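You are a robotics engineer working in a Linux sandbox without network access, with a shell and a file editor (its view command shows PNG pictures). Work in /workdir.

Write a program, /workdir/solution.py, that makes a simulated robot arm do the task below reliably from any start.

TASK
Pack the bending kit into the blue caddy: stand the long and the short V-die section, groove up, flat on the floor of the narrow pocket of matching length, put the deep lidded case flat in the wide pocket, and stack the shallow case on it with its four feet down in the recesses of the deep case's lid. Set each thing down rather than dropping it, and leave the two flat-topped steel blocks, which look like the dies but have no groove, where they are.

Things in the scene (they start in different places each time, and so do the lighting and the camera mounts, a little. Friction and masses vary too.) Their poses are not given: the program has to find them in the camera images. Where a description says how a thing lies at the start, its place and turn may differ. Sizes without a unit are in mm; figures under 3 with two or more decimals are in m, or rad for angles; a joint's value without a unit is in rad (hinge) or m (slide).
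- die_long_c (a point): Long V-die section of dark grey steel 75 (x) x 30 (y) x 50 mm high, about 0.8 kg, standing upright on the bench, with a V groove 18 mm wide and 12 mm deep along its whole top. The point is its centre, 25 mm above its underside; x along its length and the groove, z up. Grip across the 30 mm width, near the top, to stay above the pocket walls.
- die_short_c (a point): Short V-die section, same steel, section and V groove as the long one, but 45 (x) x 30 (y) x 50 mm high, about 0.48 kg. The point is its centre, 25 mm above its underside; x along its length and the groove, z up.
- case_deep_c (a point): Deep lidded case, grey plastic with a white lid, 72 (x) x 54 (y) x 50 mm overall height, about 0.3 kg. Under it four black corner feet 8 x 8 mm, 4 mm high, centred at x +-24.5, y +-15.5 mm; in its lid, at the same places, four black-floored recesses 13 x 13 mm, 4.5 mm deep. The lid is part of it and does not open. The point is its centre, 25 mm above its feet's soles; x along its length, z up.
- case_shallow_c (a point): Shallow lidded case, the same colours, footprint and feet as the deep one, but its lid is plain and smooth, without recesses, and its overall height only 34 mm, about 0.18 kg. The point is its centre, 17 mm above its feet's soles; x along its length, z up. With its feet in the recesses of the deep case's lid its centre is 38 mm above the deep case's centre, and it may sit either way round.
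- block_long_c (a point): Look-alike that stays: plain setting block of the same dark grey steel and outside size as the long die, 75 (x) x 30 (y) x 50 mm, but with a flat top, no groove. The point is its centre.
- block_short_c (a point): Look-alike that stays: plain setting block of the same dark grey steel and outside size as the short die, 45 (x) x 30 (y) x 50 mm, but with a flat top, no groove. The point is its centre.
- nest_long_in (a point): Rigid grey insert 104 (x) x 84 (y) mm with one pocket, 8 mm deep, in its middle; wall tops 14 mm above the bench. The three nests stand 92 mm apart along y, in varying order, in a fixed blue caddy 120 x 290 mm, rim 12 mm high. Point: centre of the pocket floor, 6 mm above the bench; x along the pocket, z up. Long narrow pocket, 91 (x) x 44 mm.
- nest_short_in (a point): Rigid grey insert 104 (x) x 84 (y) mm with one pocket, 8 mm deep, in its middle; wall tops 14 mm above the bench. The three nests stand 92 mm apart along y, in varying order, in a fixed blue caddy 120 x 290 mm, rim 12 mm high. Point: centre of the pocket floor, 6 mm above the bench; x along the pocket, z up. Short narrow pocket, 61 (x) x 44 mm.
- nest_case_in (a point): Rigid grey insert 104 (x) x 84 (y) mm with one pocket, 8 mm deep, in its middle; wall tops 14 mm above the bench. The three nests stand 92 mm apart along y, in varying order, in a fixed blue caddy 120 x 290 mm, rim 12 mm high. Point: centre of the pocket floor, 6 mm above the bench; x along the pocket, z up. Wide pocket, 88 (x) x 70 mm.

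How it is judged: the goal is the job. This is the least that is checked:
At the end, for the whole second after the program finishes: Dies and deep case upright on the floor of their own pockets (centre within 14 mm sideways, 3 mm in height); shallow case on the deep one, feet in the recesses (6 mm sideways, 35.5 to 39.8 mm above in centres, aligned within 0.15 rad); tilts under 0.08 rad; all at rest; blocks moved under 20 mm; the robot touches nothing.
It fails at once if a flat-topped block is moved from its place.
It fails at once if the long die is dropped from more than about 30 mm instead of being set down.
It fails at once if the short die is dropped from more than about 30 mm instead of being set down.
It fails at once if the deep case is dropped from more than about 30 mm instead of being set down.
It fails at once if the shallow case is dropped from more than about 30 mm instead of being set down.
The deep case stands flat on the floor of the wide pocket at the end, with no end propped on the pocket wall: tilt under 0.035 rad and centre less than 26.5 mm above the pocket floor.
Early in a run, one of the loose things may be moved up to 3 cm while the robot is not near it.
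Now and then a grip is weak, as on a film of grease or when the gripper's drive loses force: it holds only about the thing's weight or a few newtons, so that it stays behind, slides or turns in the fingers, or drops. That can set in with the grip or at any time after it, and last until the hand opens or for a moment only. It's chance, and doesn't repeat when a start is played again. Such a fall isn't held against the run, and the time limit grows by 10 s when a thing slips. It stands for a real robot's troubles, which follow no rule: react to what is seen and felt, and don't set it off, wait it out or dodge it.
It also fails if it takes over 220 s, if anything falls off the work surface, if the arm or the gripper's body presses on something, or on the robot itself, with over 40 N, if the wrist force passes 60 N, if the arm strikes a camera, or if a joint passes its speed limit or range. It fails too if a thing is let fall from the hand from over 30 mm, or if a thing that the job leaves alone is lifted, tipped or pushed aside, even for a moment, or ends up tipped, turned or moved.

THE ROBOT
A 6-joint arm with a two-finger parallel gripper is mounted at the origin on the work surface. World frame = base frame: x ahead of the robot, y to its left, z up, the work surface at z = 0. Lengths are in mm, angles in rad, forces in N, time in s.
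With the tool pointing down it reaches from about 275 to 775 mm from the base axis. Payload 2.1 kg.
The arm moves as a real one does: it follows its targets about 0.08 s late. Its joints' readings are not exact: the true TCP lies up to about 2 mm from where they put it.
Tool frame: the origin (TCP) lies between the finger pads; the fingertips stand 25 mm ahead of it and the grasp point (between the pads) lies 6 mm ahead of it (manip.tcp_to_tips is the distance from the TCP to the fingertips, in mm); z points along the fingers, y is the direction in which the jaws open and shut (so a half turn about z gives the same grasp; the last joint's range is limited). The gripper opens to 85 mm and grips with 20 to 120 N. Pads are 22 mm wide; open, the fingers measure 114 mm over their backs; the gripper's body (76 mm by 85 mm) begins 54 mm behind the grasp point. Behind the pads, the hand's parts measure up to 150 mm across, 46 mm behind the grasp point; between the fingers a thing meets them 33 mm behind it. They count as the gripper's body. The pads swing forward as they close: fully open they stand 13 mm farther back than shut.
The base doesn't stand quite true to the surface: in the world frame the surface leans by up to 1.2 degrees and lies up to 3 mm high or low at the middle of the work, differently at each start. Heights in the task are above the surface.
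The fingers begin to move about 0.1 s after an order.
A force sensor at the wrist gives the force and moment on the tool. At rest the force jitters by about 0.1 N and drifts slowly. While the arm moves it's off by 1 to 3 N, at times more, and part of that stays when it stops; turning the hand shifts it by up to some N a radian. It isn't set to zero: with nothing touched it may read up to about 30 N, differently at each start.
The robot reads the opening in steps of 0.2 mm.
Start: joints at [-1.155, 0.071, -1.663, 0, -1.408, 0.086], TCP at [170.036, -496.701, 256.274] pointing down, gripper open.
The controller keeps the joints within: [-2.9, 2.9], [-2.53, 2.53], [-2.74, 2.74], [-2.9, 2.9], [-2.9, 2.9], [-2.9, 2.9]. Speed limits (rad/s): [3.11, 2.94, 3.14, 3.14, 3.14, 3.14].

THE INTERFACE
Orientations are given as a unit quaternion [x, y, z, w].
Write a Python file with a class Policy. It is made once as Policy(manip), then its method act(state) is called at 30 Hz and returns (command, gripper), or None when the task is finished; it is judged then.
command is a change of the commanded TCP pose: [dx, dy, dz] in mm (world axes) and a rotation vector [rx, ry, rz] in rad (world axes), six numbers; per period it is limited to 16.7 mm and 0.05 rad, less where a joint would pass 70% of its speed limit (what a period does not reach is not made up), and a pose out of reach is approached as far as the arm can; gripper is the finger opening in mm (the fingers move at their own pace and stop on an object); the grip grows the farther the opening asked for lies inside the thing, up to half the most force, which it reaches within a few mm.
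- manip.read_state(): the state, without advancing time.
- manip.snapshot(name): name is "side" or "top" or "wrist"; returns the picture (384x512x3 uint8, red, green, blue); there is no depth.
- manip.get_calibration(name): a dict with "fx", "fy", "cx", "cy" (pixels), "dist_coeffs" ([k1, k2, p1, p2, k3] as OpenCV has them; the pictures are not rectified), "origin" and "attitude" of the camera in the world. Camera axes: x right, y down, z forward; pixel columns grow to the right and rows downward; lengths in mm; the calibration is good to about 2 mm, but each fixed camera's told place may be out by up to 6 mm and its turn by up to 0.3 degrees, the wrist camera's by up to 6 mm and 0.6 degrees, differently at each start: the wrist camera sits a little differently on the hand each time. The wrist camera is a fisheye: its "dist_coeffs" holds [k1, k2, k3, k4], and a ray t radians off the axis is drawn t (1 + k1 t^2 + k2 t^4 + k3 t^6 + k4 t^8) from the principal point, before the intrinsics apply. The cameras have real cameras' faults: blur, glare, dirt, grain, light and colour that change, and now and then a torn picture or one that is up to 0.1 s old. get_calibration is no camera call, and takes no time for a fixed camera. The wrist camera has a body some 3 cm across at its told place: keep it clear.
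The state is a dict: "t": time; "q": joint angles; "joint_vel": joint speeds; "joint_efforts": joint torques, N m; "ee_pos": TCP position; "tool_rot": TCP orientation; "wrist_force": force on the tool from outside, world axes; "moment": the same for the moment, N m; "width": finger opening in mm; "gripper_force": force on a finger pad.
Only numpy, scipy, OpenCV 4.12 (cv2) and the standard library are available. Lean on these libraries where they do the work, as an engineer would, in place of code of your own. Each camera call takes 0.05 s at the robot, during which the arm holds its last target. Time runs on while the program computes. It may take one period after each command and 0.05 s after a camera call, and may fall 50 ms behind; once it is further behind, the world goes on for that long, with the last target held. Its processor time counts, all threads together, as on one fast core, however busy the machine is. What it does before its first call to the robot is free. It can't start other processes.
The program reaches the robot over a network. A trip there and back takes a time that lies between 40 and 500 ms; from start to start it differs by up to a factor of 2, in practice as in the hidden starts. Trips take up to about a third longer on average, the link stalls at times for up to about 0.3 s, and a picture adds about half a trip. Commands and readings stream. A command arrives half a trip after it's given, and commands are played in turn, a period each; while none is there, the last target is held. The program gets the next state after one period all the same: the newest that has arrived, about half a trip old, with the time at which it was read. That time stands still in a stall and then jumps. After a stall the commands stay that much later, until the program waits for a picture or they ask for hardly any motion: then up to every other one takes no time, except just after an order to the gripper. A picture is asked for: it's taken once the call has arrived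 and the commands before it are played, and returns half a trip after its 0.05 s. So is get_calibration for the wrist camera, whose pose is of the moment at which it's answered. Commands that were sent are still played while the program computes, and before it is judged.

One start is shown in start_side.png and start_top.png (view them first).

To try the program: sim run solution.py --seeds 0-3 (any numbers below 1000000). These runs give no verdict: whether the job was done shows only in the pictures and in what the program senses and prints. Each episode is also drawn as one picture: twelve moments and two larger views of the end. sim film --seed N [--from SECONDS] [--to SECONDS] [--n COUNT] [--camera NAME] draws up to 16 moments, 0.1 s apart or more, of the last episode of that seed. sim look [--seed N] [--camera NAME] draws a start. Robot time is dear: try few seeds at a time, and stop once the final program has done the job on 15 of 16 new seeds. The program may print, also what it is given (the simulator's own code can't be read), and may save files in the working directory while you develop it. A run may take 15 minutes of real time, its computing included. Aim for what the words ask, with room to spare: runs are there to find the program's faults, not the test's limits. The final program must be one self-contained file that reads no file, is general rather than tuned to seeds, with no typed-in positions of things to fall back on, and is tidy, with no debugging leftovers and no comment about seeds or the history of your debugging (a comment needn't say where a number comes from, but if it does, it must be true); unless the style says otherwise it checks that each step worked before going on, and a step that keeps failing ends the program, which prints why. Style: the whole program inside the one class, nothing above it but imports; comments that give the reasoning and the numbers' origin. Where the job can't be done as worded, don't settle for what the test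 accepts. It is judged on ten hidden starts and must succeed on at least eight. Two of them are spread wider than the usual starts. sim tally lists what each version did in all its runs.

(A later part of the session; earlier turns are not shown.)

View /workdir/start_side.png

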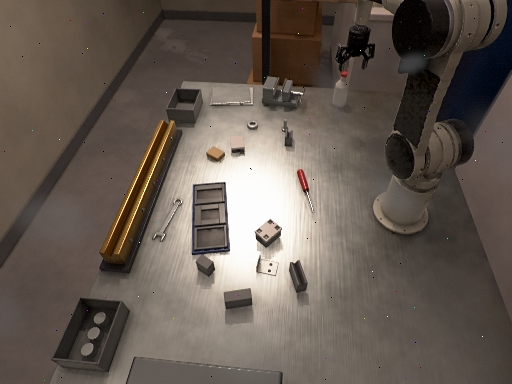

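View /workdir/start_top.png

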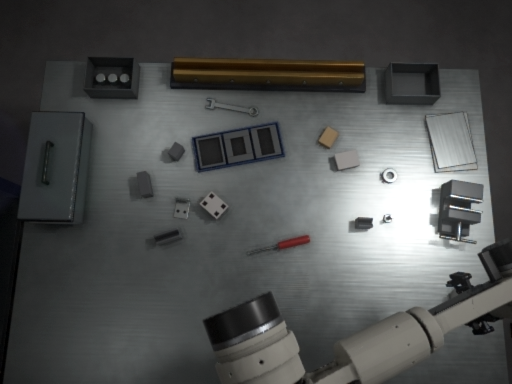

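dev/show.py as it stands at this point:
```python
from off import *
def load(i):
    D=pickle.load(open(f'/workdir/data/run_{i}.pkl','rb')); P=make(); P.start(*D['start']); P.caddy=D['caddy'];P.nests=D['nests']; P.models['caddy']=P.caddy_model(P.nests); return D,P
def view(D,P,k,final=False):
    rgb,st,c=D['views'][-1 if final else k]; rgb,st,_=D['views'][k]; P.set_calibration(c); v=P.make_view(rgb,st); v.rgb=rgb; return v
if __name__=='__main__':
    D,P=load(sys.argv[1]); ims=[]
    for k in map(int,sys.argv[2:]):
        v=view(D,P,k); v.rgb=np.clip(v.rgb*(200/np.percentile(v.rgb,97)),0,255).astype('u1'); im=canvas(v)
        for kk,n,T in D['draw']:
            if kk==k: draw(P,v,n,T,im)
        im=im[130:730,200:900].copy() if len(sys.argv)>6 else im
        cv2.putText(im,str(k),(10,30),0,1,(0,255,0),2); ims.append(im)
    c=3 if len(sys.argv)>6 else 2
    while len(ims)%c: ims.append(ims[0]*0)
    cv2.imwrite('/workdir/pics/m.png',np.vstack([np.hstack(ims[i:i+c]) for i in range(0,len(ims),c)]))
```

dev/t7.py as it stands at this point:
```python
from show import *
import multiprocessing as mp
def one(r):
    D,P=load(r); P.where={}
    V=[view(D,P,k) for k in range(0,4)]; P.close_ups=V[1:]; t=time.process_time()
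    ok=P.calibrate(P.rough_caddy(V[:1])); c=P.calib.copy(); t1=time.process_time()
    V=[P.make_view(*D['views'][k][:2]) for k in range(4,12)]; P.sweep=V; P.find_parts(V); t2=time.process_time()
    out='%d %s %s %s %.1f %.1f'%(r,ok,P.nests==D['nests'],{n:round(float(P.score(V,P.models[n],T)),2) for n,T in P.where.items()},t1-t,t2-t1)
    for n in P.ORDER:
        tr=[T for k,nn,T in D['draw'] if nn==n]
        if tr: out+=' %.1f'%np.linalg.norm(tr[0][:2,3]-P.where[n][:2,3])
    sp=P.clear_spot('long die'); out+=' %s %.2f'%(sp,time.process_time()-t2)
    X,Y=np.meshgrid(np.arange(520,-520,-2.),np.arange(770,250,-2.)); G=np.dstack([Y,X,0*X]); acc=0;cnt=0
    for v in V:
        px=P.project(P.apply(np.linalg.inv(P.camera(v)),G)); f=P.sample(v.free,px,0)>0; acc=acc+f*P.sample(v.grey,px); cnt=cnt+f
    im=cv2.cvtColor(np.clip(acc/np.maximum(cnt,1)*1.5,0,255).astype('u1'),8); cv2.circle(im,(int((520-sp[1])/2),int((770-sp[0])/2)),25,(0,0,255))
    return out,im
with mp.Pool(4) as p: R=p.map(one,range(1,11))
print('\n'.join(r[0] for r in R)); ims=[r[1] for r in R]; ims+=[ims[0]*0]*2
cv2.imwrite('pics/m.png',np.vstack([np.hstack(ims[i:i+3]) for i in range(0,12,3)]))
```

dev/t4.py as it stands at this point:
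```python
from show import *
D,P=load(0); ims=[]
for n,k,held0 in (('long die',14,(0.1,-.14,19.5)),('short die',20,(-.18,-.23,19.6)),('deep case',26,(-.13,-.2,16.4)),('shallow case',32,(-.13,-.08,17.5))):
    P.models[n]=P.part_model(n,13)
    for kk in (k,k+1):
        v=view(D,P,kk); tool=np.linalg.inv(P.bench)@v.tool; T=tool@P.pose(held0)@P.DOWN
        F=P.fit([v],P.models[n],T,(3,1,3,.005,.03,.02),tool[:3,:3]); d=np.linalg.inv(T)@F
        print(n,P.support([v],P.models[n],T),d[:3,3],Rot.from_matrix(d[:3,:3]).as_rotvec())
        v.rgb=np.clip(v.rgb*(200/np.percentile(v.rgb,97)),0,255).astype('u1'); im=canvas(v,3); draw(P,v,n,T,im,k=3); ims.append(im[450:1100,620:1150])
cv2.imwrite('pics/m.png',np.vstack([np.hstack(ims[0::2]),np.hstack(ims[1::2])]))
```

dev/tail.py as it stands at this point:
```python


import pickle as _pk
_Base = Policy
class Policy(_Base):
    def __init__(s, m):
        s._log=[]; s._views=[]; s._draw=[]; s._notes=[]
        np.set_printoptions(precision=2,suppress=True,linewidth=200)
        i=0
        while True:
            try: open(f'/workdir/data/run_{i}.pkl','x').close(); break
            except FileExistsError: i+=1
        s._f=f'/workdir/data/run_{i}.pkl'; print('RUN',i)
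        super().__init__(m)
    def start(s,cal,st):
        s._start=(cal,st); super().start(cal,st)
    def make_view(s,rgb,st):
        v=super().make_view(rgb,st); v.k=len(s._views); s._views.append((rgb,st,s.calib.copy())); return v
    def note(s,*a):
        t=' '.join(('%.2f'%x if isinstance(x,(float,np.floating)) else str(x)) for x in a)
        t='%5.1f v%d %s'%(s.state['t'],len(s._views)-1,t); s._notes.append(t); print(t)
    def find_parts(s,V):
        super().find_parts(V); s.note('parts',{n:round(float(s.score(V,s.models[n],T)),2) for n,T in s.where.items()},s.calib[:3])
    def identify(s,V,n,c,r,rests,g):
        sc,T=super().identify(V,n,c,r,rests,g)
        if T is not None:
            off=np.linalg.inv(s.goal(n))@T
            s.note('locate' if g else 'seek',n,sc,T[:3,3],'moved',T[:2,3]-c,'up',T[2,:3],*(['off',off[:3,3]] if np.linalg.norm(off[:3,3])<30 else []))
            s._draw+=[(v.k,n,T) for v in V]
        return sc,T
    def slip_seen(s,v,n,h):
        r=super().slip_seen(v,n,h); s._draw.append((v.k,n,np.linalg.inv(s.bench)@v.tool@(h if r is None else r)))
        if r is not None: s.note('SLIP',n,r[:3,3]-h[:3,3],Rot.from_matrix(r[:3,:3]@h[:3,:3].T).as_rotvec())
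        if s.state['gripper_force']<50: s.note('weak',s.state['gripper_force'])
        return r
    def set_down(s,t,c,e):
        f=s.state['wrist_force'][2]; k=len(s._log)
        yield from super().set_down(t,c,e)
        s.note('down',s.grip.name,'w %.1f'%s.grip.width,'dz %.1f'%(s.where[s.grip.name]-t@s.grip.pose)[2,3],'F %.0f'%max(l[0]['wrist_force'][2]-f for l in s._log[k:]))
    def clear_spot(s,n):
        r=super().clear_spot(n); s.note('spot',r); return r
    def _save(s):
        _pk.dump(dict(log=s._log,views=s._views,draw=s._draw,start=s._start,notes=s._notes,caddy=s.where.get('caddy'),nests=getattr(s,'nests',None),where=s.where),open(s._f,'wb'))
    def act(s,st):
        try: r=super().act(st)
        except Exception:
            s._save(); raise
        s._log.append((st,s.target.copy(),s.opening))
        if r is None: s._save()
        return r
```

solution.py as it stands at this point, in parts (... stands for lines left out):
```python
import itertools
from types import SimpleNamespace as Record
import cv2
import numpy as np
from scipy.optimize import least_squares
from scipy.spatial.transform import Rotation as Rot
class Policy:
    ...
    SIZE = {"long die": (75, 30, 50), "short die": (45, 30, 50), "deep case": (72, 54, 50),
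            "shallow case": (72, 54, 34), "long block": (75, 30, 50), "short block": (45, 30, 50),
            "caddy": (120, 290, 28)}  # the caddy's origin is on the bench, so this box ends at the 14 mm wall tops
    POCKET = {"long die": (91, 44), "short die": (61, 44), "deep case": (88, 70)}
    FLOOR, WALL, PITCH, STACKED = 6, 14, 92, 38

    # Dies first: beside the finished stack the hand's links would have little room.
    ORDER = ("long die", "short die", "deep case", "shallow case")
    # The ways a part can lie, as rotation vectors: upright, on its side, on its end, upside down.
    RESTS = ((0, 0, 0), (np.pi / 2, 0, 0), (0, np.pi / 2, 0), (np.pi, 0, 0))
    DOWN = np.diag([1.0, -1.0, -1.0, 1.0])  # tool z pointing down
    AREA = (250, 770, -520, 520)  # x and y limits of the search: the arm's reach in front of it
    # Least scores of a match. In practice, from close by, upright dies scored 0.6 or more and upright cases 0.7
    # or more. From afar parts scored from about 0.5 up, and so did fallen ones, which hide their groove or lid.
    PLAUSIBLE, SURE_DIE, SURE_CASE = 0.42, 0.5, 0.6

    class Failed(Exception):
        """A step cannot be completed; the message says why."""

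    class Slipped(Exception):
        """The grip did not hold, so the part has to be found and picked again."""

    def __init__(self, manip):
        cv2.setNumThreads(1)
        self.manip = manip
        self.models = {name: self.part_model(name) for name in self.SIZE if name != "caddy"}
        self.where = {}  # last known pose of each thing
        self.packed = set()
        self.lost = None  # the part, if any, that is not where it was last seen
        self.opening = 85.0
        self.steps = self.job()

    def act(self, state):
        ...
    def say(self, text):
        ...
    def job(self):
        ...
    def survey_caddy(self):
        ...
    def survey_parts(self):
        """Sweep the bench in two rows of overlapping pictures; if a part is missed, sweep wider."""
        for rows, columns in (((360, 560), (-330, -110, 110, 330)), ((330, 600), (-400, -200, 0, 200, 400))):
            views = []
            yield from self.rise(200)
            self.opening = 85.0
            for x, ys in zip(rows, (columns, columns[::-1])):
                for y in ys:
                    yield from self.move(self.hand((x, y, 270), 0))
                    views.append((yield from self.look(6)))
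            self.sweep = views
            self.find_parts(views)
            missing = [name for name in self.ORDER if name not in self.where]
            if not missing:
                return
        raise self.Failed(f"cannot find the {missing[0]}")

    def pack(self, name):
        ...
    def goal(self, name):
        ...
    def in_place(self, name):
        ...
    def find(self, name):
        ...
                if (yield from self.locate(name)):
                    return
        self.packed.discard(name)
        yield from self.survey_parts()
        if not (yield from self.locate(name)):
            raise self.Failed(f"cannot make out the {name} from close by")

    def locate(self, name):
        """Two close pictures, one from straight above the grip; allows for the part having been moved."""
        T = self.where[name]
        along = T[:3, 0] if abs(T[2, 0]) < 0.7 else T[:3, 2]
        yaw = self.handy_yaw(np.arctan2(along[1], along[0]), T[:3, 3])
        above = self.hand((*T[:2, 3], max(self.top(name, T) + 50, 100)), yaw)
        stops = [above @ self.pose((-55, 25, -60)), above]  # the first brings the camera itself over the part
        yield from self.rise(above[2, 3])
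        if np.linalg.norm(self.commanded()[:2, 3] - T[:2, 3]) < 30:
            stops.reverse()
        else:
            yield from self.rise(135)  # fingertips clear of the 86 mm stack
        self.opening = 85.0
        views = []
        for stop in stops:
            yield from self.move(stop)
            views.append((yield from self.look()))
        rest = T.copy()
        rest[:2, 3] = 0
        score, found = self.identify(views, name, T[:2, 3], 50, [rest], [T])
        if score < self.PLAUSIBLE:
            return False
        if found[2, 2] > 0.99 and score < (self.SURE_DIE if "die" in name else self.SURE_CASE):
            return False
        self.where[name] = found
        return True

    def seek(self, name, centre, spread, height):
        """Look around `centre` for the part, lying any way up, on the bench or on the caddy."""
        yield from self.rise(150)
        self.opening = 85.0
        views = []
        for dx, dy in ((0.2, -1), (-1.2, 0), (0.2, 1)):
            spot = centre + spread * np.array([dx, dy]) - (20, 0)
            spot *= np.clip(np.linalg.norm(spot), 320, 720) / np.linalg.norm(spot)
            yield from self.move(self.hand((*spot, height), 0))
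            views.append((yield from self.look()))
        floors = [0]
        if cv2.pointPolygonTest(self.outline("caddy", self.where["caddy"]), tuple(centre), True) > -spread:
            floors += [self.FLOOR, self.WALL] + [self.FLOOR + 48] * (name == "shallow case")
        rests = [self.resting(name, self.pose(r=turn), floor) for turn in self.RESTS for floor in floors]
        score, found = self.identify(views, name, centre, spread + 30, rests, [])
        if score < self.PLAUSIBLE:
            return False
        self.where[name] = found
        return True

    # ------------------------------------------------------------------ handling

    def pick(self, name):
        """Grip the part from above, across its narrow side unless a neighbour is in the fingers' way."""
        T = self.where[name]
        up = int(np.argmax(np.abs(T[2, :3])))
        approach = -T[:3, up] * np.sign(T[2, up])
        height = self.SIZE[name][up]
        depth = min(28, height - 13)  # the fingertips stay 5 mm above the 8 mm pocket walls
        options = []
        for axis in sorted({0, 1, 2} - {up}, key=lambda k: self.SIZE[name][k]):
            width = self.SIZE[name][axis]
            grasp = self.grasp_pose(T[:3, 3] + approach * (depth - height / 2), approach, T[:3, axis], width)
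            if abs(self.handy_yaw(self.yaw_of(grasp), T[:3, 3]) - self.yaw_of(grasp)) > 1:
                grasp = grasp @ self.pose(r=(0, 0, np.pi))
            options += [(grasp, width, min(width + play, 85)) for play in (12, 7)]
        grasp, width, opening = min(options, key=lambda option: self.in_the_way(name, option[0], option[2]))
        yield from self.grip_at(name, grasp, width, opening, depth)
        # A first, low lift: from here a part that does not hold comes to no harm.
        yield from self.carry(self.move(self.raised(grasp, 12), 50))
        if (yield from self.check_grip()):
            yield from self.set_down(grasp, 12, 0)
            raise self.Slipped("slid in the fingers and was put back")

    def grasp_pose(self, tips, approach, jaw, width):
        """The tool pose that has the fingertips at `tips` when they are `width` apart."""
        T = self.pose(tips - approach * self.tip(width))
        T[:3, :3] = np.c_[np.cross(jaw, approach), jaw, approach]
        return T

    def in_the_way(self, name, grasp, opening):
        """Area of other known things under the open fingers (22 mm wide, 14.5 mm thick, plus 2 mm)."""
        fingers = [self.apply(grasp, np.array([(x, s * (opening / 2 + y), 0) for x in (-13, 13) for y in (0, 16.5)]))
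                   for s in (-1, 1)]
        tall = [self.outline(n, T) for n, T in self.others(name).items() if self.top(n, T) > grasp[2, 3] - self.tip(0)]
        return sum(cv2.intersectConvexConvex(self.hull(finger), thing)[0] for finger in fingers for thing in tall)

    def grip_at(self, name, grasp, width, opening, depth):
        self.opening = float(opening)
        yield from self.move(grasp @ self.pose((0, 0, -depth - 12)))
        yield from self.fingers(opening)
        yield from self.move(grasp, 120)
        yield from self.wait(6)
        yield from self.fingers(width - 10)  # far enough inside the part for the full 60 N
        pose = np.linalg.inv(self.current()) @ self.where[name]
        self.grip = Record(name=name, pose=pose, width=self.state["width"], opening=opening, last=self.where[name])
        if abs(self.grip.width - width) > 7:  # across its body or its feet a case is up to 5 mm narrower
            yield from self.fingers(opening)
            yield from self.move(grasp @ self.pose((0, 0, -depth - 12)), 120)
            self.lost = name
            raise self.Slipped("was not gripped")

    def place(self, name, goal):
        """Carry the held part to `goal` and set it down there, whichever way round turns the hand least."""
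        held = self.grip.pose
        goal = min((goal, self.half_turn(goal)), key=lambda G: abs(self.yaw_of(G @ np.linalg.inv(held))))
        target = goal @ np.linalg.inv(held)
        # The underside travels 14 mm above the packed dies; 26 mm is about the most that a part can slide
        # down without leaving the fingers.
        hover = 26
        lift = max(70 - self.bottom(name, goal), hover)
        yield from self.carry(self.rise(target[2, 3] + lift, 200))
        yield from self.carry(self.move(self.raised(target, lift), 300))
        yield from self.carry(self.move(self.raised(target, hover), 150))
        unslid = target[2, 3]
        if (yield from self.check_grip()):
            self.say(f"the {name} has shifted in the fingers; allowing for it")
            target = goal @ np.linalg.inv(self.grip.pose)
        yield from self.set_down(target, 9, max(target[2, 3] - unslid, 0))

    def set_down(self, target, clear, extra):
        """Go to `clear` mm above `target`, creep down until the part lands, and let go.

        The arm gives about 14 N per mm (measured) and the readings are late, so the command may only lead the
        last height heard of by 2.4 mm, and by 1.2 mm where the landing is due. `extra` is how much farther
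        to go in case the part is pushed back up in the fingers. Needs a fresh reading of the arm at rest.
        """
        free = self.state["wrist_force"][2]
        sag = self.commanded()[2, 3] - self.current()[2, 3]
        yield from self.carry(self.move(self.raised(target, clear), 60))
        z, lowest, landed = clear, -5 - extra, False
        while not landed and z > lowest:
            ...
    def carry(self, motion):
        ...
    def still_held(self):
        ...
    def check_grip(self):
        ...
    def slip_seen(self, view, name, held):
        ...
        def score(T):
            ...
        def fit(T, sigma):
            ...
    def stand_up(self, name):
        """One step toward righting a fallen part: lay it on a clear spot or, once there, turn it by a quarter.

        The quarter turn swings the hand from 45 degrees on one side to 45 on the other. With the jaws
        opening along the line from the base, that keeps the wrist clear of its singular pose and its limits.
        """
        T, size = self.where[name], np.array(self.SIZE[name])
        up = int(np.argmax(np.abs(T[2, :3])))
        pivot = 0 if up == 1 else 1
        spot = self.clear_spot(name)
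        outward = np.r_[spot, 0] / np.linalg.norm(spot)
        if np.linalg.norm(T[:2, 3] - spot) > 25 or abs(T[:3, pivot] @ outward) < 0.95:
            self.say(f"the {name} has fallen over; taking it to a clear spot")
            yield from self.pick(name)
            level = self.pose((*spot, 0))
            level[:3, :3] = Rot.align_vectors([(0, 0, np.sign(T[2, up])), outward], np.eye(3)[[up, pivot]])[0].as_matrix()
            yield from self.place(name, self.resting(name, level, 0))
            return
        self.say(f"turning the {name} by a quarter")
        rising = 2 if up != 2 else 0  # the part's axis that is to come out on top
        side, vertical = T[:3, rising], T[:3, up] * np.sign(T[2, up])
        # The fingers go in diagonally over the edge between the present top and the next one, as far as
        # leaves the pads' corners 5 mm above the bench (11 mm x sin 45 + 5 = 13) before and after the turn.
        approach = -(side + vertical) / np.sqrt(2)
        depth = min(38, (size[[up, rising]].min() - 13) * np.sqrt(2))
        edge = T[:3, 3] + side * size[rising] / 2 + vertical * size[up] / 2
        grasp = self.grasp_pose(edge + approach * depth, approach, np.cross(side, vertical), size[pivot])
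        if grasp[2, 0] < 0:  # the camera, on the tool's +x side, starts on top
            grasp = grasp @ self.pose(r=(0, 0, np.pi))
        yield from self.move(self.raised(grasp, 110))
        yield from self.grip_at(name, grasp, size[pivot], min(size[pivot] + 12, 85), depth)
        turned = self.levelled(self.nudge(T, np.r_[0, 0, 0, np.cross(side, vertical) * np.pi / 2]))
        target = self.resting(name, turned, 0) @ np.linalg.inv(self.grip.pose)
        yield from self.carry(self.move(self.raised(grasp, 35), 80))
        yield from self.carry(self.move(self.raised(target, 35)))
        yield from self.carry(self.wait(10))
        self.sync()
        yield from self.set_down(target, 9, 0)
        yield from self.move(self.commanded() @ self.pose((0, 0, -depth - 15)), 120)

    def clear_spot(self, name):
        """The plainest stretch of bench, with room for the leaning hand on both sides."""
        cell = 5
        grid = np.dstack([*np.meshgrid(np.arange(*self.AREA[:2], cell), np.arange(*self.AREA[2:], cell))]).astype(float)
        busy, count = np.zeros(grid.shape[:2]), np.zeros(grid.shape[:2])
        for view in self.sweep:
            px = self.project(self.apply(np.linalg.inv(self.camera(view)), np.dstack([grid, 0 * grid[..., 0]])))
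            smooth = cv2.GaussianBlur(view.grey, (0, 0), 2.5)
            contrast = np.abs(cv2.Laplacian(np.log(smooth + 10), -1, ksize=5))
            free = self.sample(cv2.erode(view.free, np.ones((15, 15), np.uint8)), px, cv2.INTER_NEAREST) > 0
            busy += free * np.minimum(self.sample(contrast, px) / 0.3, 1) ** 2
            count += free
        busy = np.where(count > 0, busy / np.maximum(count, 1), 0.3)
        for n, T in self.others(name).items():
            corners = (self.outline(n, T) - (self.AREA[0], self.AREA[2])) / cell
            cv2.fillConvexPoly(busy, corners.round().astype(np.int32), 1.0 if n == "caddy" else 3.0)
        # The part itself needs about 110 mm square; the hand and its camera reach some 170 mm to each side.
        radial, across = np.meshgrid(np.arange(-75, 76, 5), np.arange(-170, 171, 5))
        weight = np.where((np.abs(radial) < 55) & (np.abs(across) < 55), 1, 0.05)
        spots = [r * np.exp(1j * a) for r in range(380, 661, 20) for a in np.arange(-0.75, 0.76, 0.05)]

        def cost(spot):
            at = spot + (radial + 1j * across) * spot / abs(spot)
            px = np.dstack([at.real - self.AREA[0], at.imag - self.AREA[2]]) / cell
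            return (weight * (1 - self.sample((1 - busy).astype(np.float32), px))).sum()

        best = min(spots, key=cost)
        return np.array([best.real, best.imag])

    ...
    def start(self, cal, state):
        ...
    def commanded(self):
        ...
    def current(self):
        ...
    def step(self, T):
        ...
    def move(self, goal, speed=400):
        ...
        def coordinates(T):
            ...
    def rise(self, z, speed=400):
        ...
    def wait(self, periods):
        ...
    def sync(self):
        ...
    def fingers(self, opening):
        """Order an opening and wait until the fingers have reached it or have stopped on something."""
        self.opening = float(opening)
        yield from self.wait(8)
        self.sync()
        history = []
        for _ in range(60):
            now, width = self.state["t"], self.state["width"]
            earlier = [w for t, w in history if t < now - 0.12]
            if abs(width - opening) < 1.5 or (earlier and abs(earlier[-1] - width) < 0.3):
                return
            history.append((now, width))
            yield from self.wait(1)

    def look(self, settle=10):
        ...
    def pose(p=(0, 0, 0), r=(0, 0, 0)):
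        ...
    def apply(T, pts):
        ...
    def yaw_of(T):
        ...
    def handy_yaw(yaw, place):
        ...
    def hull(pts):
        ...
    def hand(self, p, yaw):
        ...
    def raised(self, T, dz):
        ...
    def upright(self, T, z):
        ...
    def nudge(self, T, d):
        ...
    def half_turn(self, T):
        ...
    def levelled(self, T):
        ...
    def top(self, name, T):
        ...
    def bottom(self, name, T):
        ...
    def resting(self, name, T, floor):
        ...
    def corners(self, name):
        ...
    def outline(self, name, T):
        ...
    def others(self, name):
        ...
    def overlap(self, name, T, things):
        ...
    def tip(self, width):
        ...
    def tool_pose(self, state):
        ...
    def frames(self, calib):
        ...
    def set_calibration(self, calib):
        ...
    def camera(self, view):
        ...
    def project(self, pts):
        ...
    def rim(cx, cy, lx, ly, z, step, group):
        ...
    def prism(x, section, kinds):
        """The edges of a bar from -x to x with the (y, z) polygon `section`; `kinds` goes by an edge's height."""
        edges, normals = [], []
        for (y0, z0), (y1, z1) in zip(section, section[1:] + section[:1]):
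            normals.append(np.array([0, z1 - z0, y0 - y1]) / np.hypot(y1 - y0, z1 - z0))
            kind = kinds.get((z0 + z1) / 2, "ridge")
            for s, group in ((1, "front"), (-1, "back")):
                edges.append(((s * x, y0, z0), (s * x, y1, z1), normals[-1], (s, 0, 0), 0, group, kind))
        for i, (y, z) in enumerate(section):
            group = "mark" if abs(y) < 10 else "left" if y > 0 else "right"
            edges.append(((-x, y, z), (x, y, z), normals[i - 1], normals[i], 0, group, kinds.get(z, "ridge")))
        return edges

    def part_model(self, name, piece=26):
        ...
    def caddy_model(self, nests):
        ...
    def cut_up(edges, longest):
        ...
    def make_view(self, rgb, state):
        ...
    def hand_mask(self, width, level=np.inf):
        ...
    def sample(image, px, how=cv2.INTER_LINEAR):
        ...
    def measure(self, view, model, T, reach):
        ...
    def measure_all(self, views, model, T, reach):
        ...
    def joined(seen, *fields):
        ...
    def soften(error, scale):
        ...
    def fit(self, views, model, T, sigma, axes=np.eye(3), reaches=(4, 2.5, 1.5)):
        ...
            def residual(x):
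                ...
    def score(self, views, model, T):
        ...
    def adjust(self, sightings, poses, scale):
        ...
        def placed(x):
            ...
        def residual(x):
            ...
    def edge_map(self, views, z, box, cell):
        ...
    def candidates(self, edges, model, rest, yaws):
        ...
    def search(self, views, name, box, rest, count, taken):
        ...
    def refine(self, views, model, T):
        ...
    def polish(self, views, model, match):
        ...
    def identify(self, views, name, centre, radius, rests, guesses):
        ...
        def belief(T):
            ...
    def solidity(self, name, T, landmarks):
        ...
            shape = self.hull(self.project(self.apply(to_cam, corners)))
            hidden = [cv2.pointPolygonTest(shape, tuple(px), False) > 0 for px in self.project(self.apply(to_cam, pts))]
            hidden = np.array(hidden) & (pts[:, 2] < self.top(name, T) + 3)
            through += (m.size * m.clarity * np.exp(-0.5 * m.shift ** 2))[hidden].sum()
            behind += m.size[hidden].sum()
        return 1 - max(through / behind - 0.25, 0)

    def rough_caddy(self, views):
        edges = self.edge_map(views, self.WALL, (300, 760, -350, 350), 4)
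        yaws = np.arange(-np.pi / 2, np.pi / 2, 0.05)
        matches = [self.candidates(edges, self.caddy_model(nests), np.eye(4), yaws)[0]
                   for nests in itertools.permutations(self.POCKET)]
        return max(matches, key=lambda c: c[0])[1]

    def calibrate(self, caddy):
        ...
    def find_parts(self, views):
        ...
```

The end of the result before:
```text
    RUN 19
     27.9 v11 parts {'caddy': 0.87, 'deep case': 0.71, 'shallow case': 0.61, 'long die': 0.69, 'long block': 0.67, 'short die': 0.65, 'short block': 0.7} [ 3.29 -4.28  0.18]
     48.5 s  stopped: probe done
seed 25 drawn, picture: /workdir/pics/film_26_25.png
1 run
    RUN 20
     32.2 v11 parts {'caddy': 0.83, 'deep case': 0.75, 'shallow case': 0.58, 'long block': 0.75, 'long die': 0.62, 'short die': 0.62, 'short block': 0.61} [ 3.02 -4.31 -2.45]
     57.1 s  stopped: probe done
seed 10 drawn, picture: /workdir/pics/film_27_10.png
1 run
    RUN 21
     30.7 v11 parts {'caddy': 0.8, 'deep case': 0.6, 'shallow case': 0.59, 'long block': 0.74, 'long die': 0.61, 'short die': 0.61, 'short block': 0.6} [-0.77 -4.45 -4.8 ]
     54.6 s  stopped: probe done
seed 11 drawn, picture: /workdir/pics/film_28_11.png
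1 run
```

```bash
cd /workdir; python3 - <<'E'
s=open('solution.py').read()
s=s.replace('''    def rough_caddy(self, views):''','''    def relief(self, pair, centre):
        """Points on the edges of whatever stands around `centre`, by stereo from two pictures at one height.

        Projected onto the bench with the rows along the baseline, the two pictures form a rectified pair.
        """
        first, second = (self.camera(view)[:3, 3] for view in pair)
        baseline = np.linalg.norm((second - first)[:2])
        along = np.r_[(second - first)[:2], 0] / baseline
        u, v = np.meshgrid(np.arange(-280, 220), np.arange(-220, 220))
        grid = np.r_[centre, 0] + u[..., None] * along + v[..., None] * np.cross((0, 0, 1), along)
        flats, free = [], []
        for view in pair:
            px = self.project(self.apply(np.linalg.inv(self.camera(view)), grid))
            flat = np.log(self.sample(view.grey, px) + 10)
            flats.append(np.clip(128 + 400 * (flat - cv2.GaussianBlur(flat, (0, 0), 6)), 0, 255).astype(np.uint8))
            free.append(self.sample(cv2.erode(view.free, np.ones((13, 13), np.uint8)), px, cv2.INTER_NEAREST) > 0)
        matcher = cv2.StereoSGBM_create(-4, 64, 9, P1=600, P2=2400, disp12MaxDiff=1, preFilterCap=31, uniquenessRatio=20,
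                                        speckleWindowSize=150, speckleRange=1, mode=cv2.STEREO_SGBM_MODE_HH4)
        disparity = matcher.compute(*flats) / 16
        slope = np.abs(cv2.Sobel(flats[0], cv2.CV_32F, 1, 0)) / 8
        rows, cols = np.nonzero((disparity > 1) & (slope > 6) & free[0])
        d = disparity[rows, cols]
        matched = free[1][rows, (cols - d).astype(int).clip(0)]
        rows, cols, d = rows[matched], cols[matched], d[matched]
        self.dbg=(flats,disparity,rows,cols,first[2]*d/(d+baseline))
        return grid[rows, cols] + (first - grid[rows, cols]) * (d / (d + baseline))[:, None]

    def rough_caddy(self, views):''')
open('solution.py','w').write(s)
E
cat > dev/t10.py <<'E'
from show import *
ims=[]
for r in sys.argv[1:]:
    D,P=load(r)
    for (k,n,T) in D['draw'][::2]:
        V=[view(D,P,k),view(D,P,k+1)]; t=time.process_time(); pts=P.relief(V,T[:2,3]); t=time.process_time()-t
        im=cv2.cvtColor(np.clip(V[0].grey*1.4,0,255).astype('u1'),8)
        px=P.project(P.apply(np.linalg.inv(P.camera(V[0])),pts)).round().astype(int)
        col=cv2.applyColorMap(np.clip(pts[:,2]*2,0,255).astype('u1')[:,None],cv2.COLORMAP_JET)[:,0]
        im[px[:,1].clip(0,383),px[:,0].clip(0,511)]=col
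        near=np.linalg.norm(pts[:,:2]-T[:2,3],axis=1)<85
        print(r,n,T[:2,3],'%.2fs'%t,len(pts),'near>62:',(pts[near,2]>62).sum(),np.percentile(pts[:,2],[50,90,99]))
        ims.append(im)
cv2.imwrite('pics/m.png',np.vstack([np.hstack(ims[i:i+4]) for i in range(0,len(ims),4)]))
E
python3 dev/t10.py 19 20 21
```

View /workdir/pics/m.png

```text
19 long die [ 577.47 -314.74] 0.11s 13759 near>62: 0 [15.94 50.22 52.84]
19 short die [672.59 237.02] 0.10s 6307 near>62: 0 [11.73 48.18 52.62]
19 deep case [ 676.55 -182.47] 0.10s 12343 near>62: 0 [15.08 50.67 52.67]
19 shallow case [473.65 511.71] 0.10s 8567 near>62: 2398 [ 83.13 109.85 131.73]
20 long die [500.29 298.81] 0.11s 5734 near>62: 0 [40.71 51.36 58.28]
20 short die [549.82 131.77] 0.10s 9182 near>62: 0 [16.07 47.93 70.35]
20 deep case [ 405.66 -461.44] 0.11s 10476 near>62: 0 [50.9  94.96 97.  ]
20 shallow case [349.23 362.34] 0.11s 4451 near>62: 14 [35.54 38.17 41.61]
21 long die [579.92 348.67] 0.11s 6375 near>62: 177 [32.81 52.35 66.67]
21 short die [ 465.57 -356.69] 0.12s 13845 near>62: 1 [17.29 55.45 57.01]
21 deep case [ 529.12 -438.03] 0.11s 11681 near>62: 39 [46.66 68.13 94.16]
21 shallow case [576.17 247.49] 0.10s 10082 near>62: 0 [17.06 49.81 69.93]
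```

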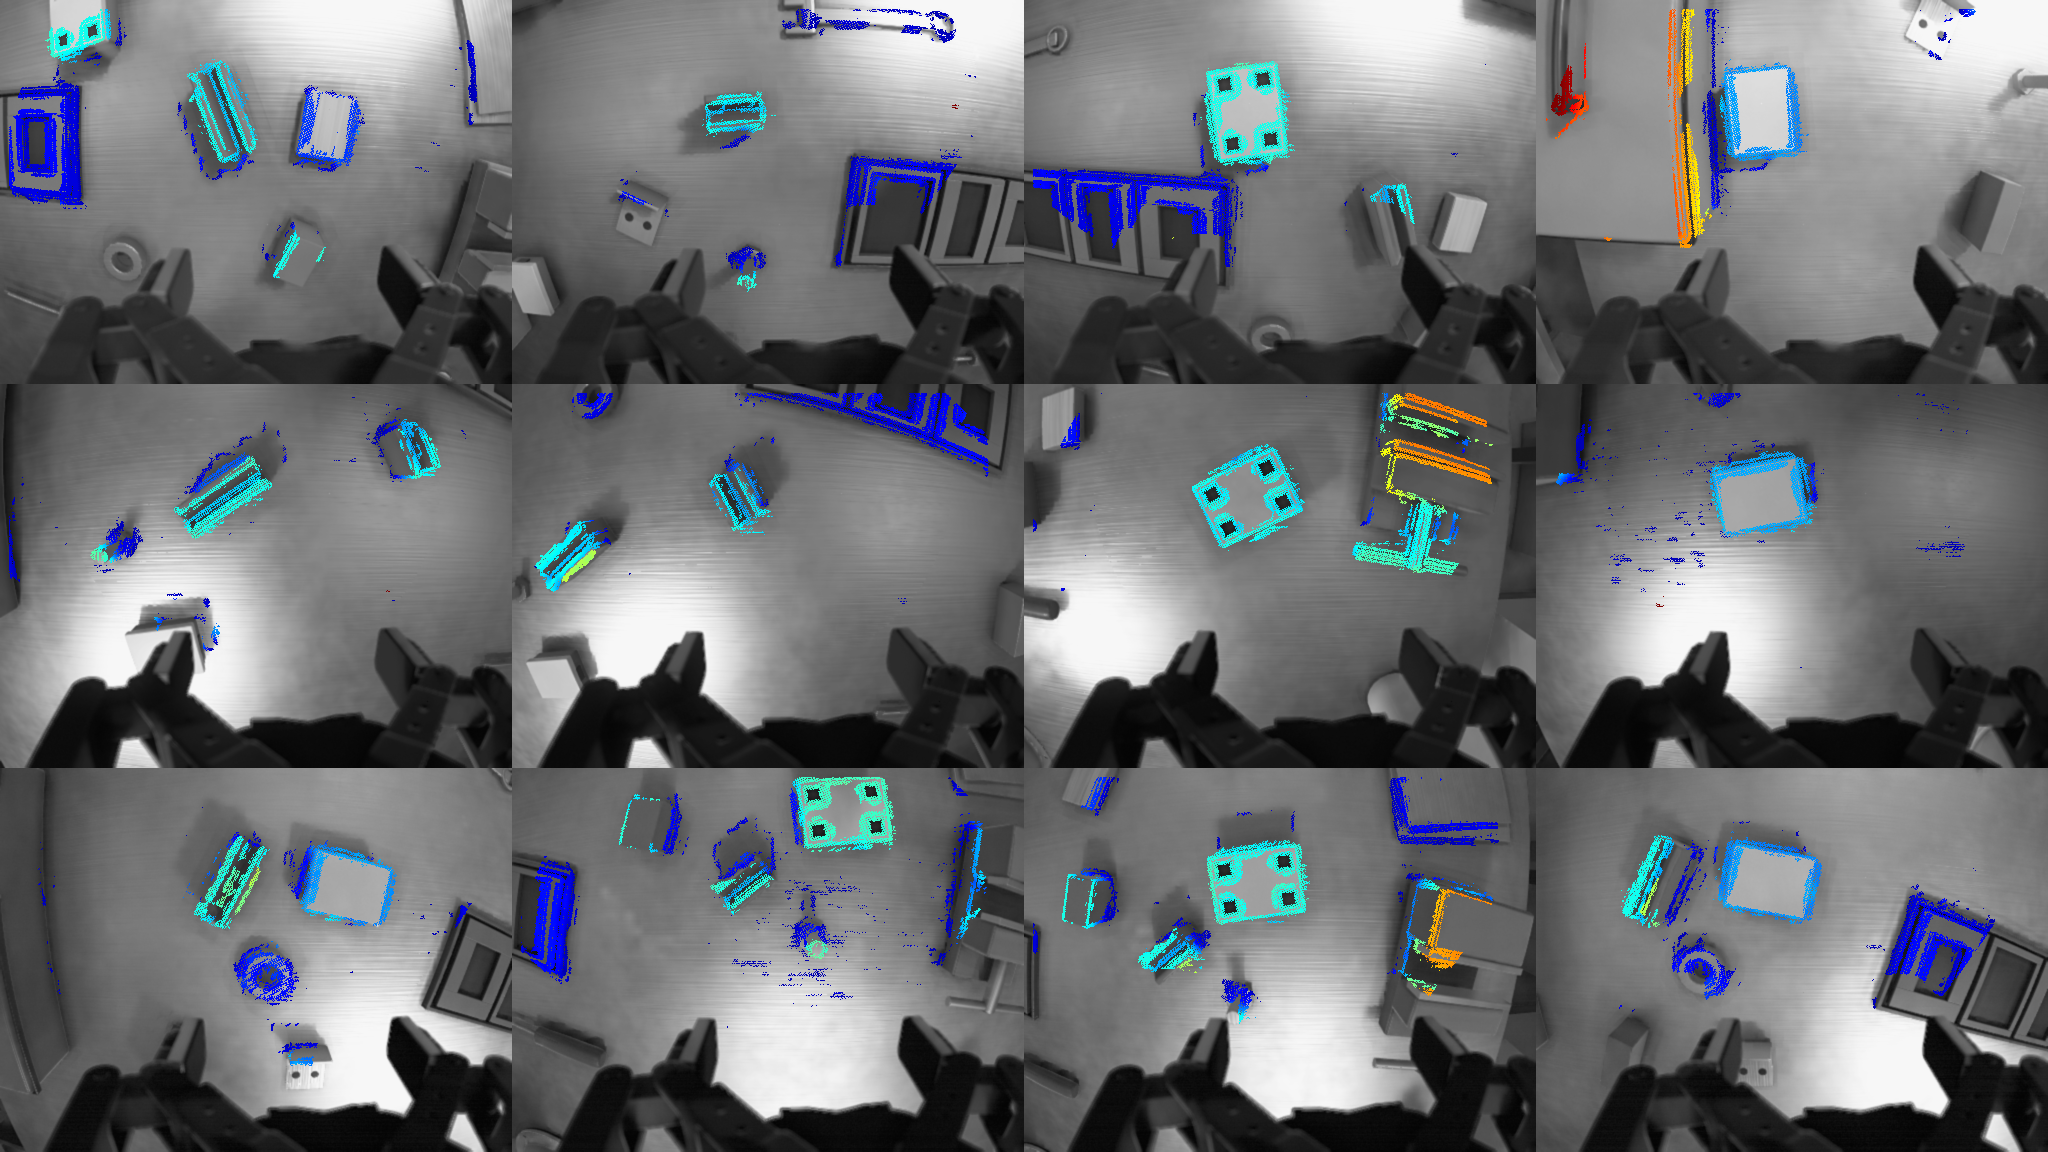

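```bash
cd /workdir; python3 - <<'E'
s=open('solution.py').read()
s=s.replace("        self.dbg=(flats,disparity,rows,cols,first[2]*d/(d+baseline))\n","")
s=s.replace("AREA = (250, 770, -520, 520)","AREA = (250, 770, -570, 570)")
a=s.index("    def locate(self"); b=s.index("    def seek(self")
s=s[:a]+'''    def locate(self, name):
        """Measure a part near where it was last seen; it may have been moved by a few cm since."""
        T = self.where[name]
        just_set_down, self.set_down_clear = self.set_down_clear, False
        if just_set_down:  # nothing tall is near, so look from low down, as before a grip
            along = T[:3, 0] if abs(T[2, 0]) < 0.7 else T[:3, 2]
            above = self.hand((*T[:2, 3], max(self.top(name, T) + 50, 100)),
                              self.handy_yaw(np.arctan2(along[1], along[0]), T[:3, 3]))
            # The groove of a die on its side only shows from well beside it.
            sides = (-95, 130) if "die" in name and abs(T[2, 1]) > 0.7 else (25,)
            stops = [above] + [above @ self.pose((-55, y, -60)) for y in sides]
            yield from self.rise(above[2, 3])
        else:  # a stereo pair from high up, its baseline askew to the square-set things along the bench's sides
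            stops = [self.hand((T[0, 3] - 47 + 15 * s, T[1, 3] - 18 + 22 * s, 200), 0) for s in (-1, 1)]
            yield from self.rise(150)
        self.opening = 85.0
        self.views = []
        for stop in stops:
            yield from self.move(stop)
            self.views.append((yield from self.look()))
        self.surroundings = np.empty((0, 3)) if just_set_down else self.relief(self.views, T[:2, 3])
        rest = T.copy()
        rest[:2, 3] = 0
        score, found = self.identify(self.views, name, T[:2, 3], 50, [rest], [T, self.half_turn(T)][:1 + (T[2, 2] < 0.75)])
        if score < self.PLAUSIBLE or (found[2, 2] > 0.99 and score < (self.SURE_DIE if "die" in name else self.SURE_CASE)):
            return False
        self.where[name] = found
        return True

'''+s[b:]
a=s.index("    def pick(self"); b=s.index("    def grip_at(self")
s=s[:a]+'''    def pick(self, name):
        """Choose a grip that there is room for, look once more from just above it, grip, and test the grip."""
        obstacles = self.obstacles(name)
        grasp, width, opening, depth = self.choose_grasp(name, obstacles)
        T = self.where[name]
        # The open hand may still be turning on its way here, so it stays above all within its reach of 95 mm.
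        near = obstacles[np.linalg.norm(obstacles[:, :2] - T[:2, 3], axis=1) < 95, 2]
        tallest = np.sort(np.r_[near, np.zeros(40)])[-40]  # fewer points than that are stray matches
        yield from self.move(self.hand((*T[:2, 3], max(self.top(name, T) + 50, tallest + 30, 100)), self.yaw_of(grasp)))
        views = self.views + [(yield from self.look())]
        tilt = 0.003 if np.abs(T[2, :3]).max() > 0.999 else 0.03
        self.where[name] = self.fit(views, self.models[name], T, (2, 2, 1.5, tilt, tilt, 0.03))
        if self.score(views[-1:], self.models[name], self.where[name]) < 0.35:
            raise self.Slipped("is no longer where it was seen")
        grasp = self.where[name] @ np.linalg.inv(T) @ grasp
        yield from self.grip_at(name, grasp, width, opening, depth)
        # A first, low lift: from here a part that does not hold comes to no harm.
        yield from self.carry(self.move(self.raised(grasp, 12), 50))
        if (yield from self.check_grip()):
            yield from self.set_down(grasp, 12, 0)
            raise self.Slipped("slid in the fingers and was put back")

    def obstacles(self, name):
        """Points on what stands around a part: those seen by stereo, and the tops of the other parts and blocks."""
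        local = self.apply(np.linalg.inv(self.levelled(self.where[name])), self.surroundings)
        reach = np.where(np.abs(self.where[name][2, :3]) > 0.7, np.inf, np.array(self.SIZE[name]) / 2 + 7)
        points = [self.surroundings[(np.abs(local) > reach).any(1) & (self.surroundings[:, 2] > 12)]]
        for other, T in self.others(name).items():
            if other != "caddy":  # five points a mm, about as many as stereo gives along a clear edge
                rim = self.outline(other, T)[:, 0]
                for a, b in zip(rim, np.roll(rim, 1, 0)):
                    line = np.linspace(a, b, int(5 * np.linalg.norm(b - a)) + 1)
                    points.append(np.c_[line, np.full(len(line), self.top(other, T))])
        return np.concatenate(points)

    def choose_grasp(self, name, obstacles):
        """Straight down across the narrow side, or else the least unusual grip that keeps the hand clear."""
        T, size = self.where[name], self.SIZE[name]
        up = int(np.argmax(np.abs(T[2, :3])))
        down = -T[:3, up] * np.sign(T[2, up])
        narrow, wide = sorted({0, 1, 2} - {up}, key=lambda k: size[k])
        options = []
        for axis, sign, play, lean in itertools.product((narrow, wide), (1, -1), (12, 7), (0, 0.35, -0.35)):
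            # The fingertips stay 5 mm above the 8 mm pocket walls; leaning dips a corner of the 22 mm pads.
            depth = min(28, size[up] - 13 - 11 * abs(lean))
            jaw, opening = sign * T[:3, axis], min(size[axis] + play, 85)
            approach = Rot.from_rotvec(lean * jaw).apply(down)
            grasp = self.grasp_pose(T[:3, 3] + down * (depth - size[up] / 2), approach, jaw, size[axis])
            yaw = self.yaw_of(grasp)
            if abs(yaw - np.arctan2(T[1, 3], T[0, 3])) < 2.6:  # the last joint's range is 2.9
                intrusion = self.intrusion(grasp, size[axis], opening, obstacles)
                unusual = 30 * (play < 12) + 60 * (abs(self.handy_yaw(yaw, T[:3, 3]) - yaw) > 1) + 80 * (axis == wide) + 120 * (lean != 0)
                options.append((np.clip(intrusion + 3, 0, 12).sum() / 3 + unusual, intrusion, grasp, size[axis], opening, depth))
        _, intrusion, *best = min(options, key=lambda option: option[0])
        if (intrusion > 5).sum() > 100:  # stereo fattens edges by some mm
            raise self.Failed(f"there is no room for the hand beside the {name}")
        return best

    def grasp_pose(self, tips, approach, jaw, width):
        """The tool pose that has the fingertips at `tips` when they are `width` apart."""
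        T = self.pose(tips - approach * self.tip(width))
        T[:3, :3] = np.c_[np.cross(jaw, approach), jaw, approach]
        return T

    def intrusion(self, grasp, width, opening, points):
        """How deep each point lies in the space the hand sweeps on its way in (negative: how far outside)."""
        x, y, z = self.apply(np.linalg.inv(grasp), points).T
        tip, camera = self.tip(width), self.mount[:3, 3]
        # (centre x, centre y, half size x, half size y, front z), from the task's figures for the hand: fingers,
        # their upper joints, the links, the body and the camera.
        boxes = [(0, 0, 11, opening / 2 + 14.5, tip), (0, 0, 14, opening / 2 + 24, tip - 32), (0, 0, 20, 75, -40),
                 (0, 0, 38, 43, -48), (camera[0], camera[1], 20, 20, camera[2] + 20)]
        return np.max([np.min([hx - np.abs(x - cx), hy - np.abs(y - cy), z0 - z], 0) for cx, cy, hx, hy, z0 in boxes], 0)

'''+s[b:]
s=s.replace('''        self.opening = float(opening)
        yield from self.move(grasp @ self.pose((0, 0, -depth - 12)))
        yield from self.fingers(opening)
''','''        yield from self.fingers(opening)
        yield from self.move(grasp @ self.pose((0, 0, -max(depth + 12, self.commanded()[2, 3] - grasp[2, 3]))))
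''')
s=s.replace('''        yield from self.set_down(target, 9, max(target[2, 3] - unslid, 0))
''','''        yield from self.set_down(target, 9, max(target[2, 3] - unslid, 0))
        self.set_down_clear = True
''')
s=s.replace('''        yield from self.move(self.commanded() @ self.pose((0, 0, -depth - 15)), 120)
''','''        yield from self.move(self.commanded() @ self.pose((0, 0, -depth - 15)), 120)
        self.set_down_clear = True
''')
s=s.replace("        yield from self.move(self.raised(grasp, 110))\n","        yield from self.move(self.raised(grasp, 110))\n        yield from self.move(self.raised(grasp @ self.pose((0, 0, -depth - 12)), 10))\n")
s=s.replace("        self.opening = 85.0\n        self.steps","        self.set_down_clear = False  # whether the hand has just let go at the caddy or at the clear spot\n        self.opening = 85.0\n        self.steps")
s=s.replace("for a in np.arange(-0.75, 0.76, 0.05)]","for a in np.arcsin(np.arange(-320, 321, 20) / r) if abs(a) < 0.7]")
# groove edges are seen only from the top's side
s=s.replace('''            kind = kinds.get((z0 + z1) / 2, "ridge")
            for s, group in ((1, "front"), (-1, "back")):
                edges.append(((s * x, y0, z0), (s * x, y1, z1), normals[-1], (s, 0, 0), 0, group, kind))
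''','''            kind = kinds.get((z0 + z1) / 2, "ridge")
            normal = (0, 0, 1) if 0 in (y0, y1) else normals[-1]  # a groove's flank is only seen from the top's side
            for s, group in ((1, "front"), (-1, "back")):
                edges.append(((s * x, y0, z0), (s * x, y1, z1), normal, (s, 0, 0), 0, group, kind))
''').replace('''            edges.append(((-x, y, z), (x, y, z), normals[i - 1], normals[i], 0, group, kinds.get(z, "ridge")))''','''            faces = [(0, 0, 1)] * 2 if abs(y) == 9 else [normals[i - 1], normals[i]]
            edges.append(((-x, y, z), (x, y, z), *faces, 0, group, kinds.get(z, "ridge")))''')
s=s.replace('''"""The grip did not hold, so the part has to be found and picked again."""''','''"""The part is not in the hand as planned, so it has to be found and picked again."""''')
open('solution.py','w').write(s)
t=open('dev/tail.py').read()
t=t.replace("    def clear_spot",'''    def choose_grasp(s,n,o):
        r=super().choose_grasp(n,o); i=s.intrusion(r[0],r[1],r[2],o)
        s.note('grasp',n,'yaw',s.yaw_of(r[0]),'down',r[0][2,2],r[1:],'pts>-3,>0,>5',(i>-3).sum(),(i>0).sum(),(i>5).sum()); return r
    def grip_at(s,n,g,*a):
        s.note('last look',s.where[n][:3,3]); yield from super().grip_at(n,g,*a)
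    def clear_spot''')
t=t.replace("if r is None: s._save()","if r is None or abs(st['wrist_force']-s._log[0][0]['wrist_force']).max()>45: s._save()")
open('dev/tail.py','w').write(t)
E
cat > dev/t11.py <<'E'
from show import *
for r in sys.argv[1:]:
    D,P=load(r); P.where=dict(D['where'])
    for (k,n,T) in D['draw'][::2]:
        V=[view(D,P,k),view(D,P,k+1)]; P.surroundings=P.relief(V,T[:2,3]); rest=T.copy(); rest[:2,3]=0
        t=time.process_time(); s,F=P.identify(V,n,T[:2,3],50,[rest],[T]); P.where[n]=F
        o=P.obstacles(n); g=P.choose_grasp(n,o); i=P.intrusion(g[0],g[1],g[2],o)
        print(r,n,'%.2f'%s,F[:3,3],'yaw %.2f down %.2f'%(P.yaw_of(g[0]),g[0][2,2]),g[1:],(i>-3).sum(),(i>0).sum(),np.sort(i)[-30].round(1),'%.2fs'%(time.process_time()-t))
        if r=='19' and n=='shallow case':
            for a in np.arange(0,3.2,.26):
                U=P.nudge(F,np.array([0,-(abs(np.sin(a))*36+abs(np.cos(a))*27-27),0,0,0,a])); P.where[n]=U
                try: g=P.choose_grasp(n,o[o[:,1]>548]); i=P.intrusion(g[0],g[1],g[2],o[o[:,1]>548]); print('   turn %.2f yaw %.2f down %.2f'%(a,P.yaw_of(g[0]),g[0][2,2]),g[1:],np.sort(i)[-30].round(1))
                except Exception as e: print('   ',a,e)
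E
python3 dev/t11.py 19 20 21; python3 dev/t7.py | cut -c1-170
```

```text
19 long die 0.69 [ 577.04 -314.99   24.7 ] yaw 0.35 down -1.00 [30, 42, 28] 5 5 -6.6 0.17s
19 short die 0.68 [672.64 237.01  24.44] yaw 1.63 down -1.00 [30, 42, 28] 0 0 -71.9 0.16s
19 deep case 0.90 [ 676.2  -182.83   25.68] yaw 0.12 down -1.00 [54, 66, 28] 6 6 -20.1 0.18s
19 shallow case 0.92 [472.86 511.2   15.61] yaw 1.66 down -1.00 [72, 84, 21] 35 21 -2.2 0.16s
   turn 0.00 yaw 1.66 down -1.00 [72, 84, 21] -3.9
   turn 0.26 yaw 1.92 down -1.00 [72, 84, 21] -4.7
   turn 0.52 yaw -0.96 down -1.00 [72, 84, 21] -2.9
   turn 0.78 yaw 0.87 down -1.00 [54, 66, 21] -0.3
   turn 1.04 yaw 1.13 down -1.00 [54, 66, 21] -9.4
   turn 1.30 yaw 1.39 down -1.00 [54, 66, 21] -12.7
   turn 1.56 yaw 1.65 down -1.00 [54, 66, 21] -13.0
   turn 1.82 yaw 1.91 down -1.00 [54, 66, 21] -9.5
   turn 2.08 yaw -0.97 down -1.00 [54, 66, 21] -5.7
   turn 2.34 yaw -0.71 down -0.94 [54, 66, 17.15] -8.6
   turn 2.60 yaw 1.12 down -1.00 [72, 84, 21] -6.8
   turn 2.86 yaw 1.38 down -1.00 [72, 84, 21] -7.3
   turn 3.12 yaw 1.64 down -1.00 [72, 84, 21] -5.3
20 long die 0.71 [500.47 298.86  26.29] yaw -0.98 down -1.00 [30, 42, 28] 10 7 -50.0 0.15s
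20 short die 0.61 [549.52 131.56  23.52] yaw 0.47 down -1.00 [30, 42, 28] 0 0 -20.3 0.12s
20 deep case 0.88 [ 404.94 -461.4    24.85] yaw 0.44 down -1.00 [72, 84, 28] 1 1 -20.4 0.15s
20 shallow case 0.84 [349.84 362.54  17.38] yaw 1.74 down -1.00 [54, 66, 21] 12 10 -29.1 0.15s
21 long die 0.70 [580.27 348.78  24.6 ] yaw -0.47 down -1.00 [30, 42, 28] 21 14 -14.5 0.16s
21 short die 0.70 [ 464.7  -357.28   25.3 ] yaw -0.90 down -1.00 [30, 42, 28] 2 0 -18.9 0.13s
21 deep case 0.82 [ 528.05 -438.35   25.6 ] yaw -1.43 down -1.00 [54, 66, 28] 10 5 -21.9 0.14s
21 shallow case 0.91 [576.42 247.45  15.91] yaw 1.39 down -1.00 [54, 66, 21] 1 1 -30.7 0.15s
1 True True {'caddy': 0.82, 'deep case': 0.62, 'shallow case': 0.57, 'long block': 0.74, 'long die': 0.58, 'short die': 0.61, 'short block': 0.59} 1.9 5.5 0.1 0.7 1.0 0.4
2 True True {'caddy': 0.89, 'deep case': 0.55, 'shallow case': 0.73, 'long block': 0.76, 'long die': 0.69, 'short die': 0.61, 'short block': 0.67} 1.8 5.6 0.4 0.2 0.6 0.9
3 True True {'caddy': 0.86, 'deep case': 0.67, 'shallow case': 0.67, 'long block': 0.78, 'long die': 0.63, 'short die': 0.58, 'short block': 0.54} 1.8 5.4 0.7 0.5 0.6 0.5
4 True True {'caddy': 0.86, 'deep case': 0.77, 'shallow case': 0.58, 'long block': 0.76, 'long die': 0.63, 'short die': 0.63, 'short block': 0.62} 1.8 5.5 0.2 0.1 0.8 0.5
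5 True True {'caddy': 0.85, 'deep case': 0.73, 'shallow case': 0.7, 'long die': 0.65, 'short die': 0.7, 'long block': 0.67, 'short block': 0.69} 2.0 5.6 0.8 [400.   0.] 0
6 True True {'caddy': 0.81, 'deep case': 0.64, 'shallow case': 0.68, 'long block': 0.78, 'long die': 0.71, 'short die': 0.71, 'short block': 0.55} 2.0 5.6 0.3 0.5 0.3 [65
7 True True {'caddy': 0.9, 'deep case': 0.67, 'shallow case': 0.83, 'long die': 0.63, 'short die': 0.59, 'long block': 0.54, 'short block': 0.56} 2.1 5.8 0.2 0.5 0.1 1.2 
8 True True {'caddy': 0.91, 'deep case': 0.82, 'shallow case': 0.73, 'long die': 0.7, 'short die': 0.63, 'long block': 0.63, 'short block': 0.61} 2.0 5.5 0.6 0.4 0.9 0.3 
9 True True {'caddy': 0.89, 'deep case': 0.74, 'shallow case': 0.63, 'long block': 0.66, 'long die': 0.56, 'short die': 0.52, 'short block': 0.6} 2.2 5.9 0.8 0.7 0.8 0.3 
10 True True {'caddy': 0.78, 'deep case': 0.71, 'shallow case': 0.85, 'long die': 0.69, 'long block': 0.64, 'short die': 0.59, 'short block': 0.51} 2.1 5.8 0.2 0.8 0.0 0.
```

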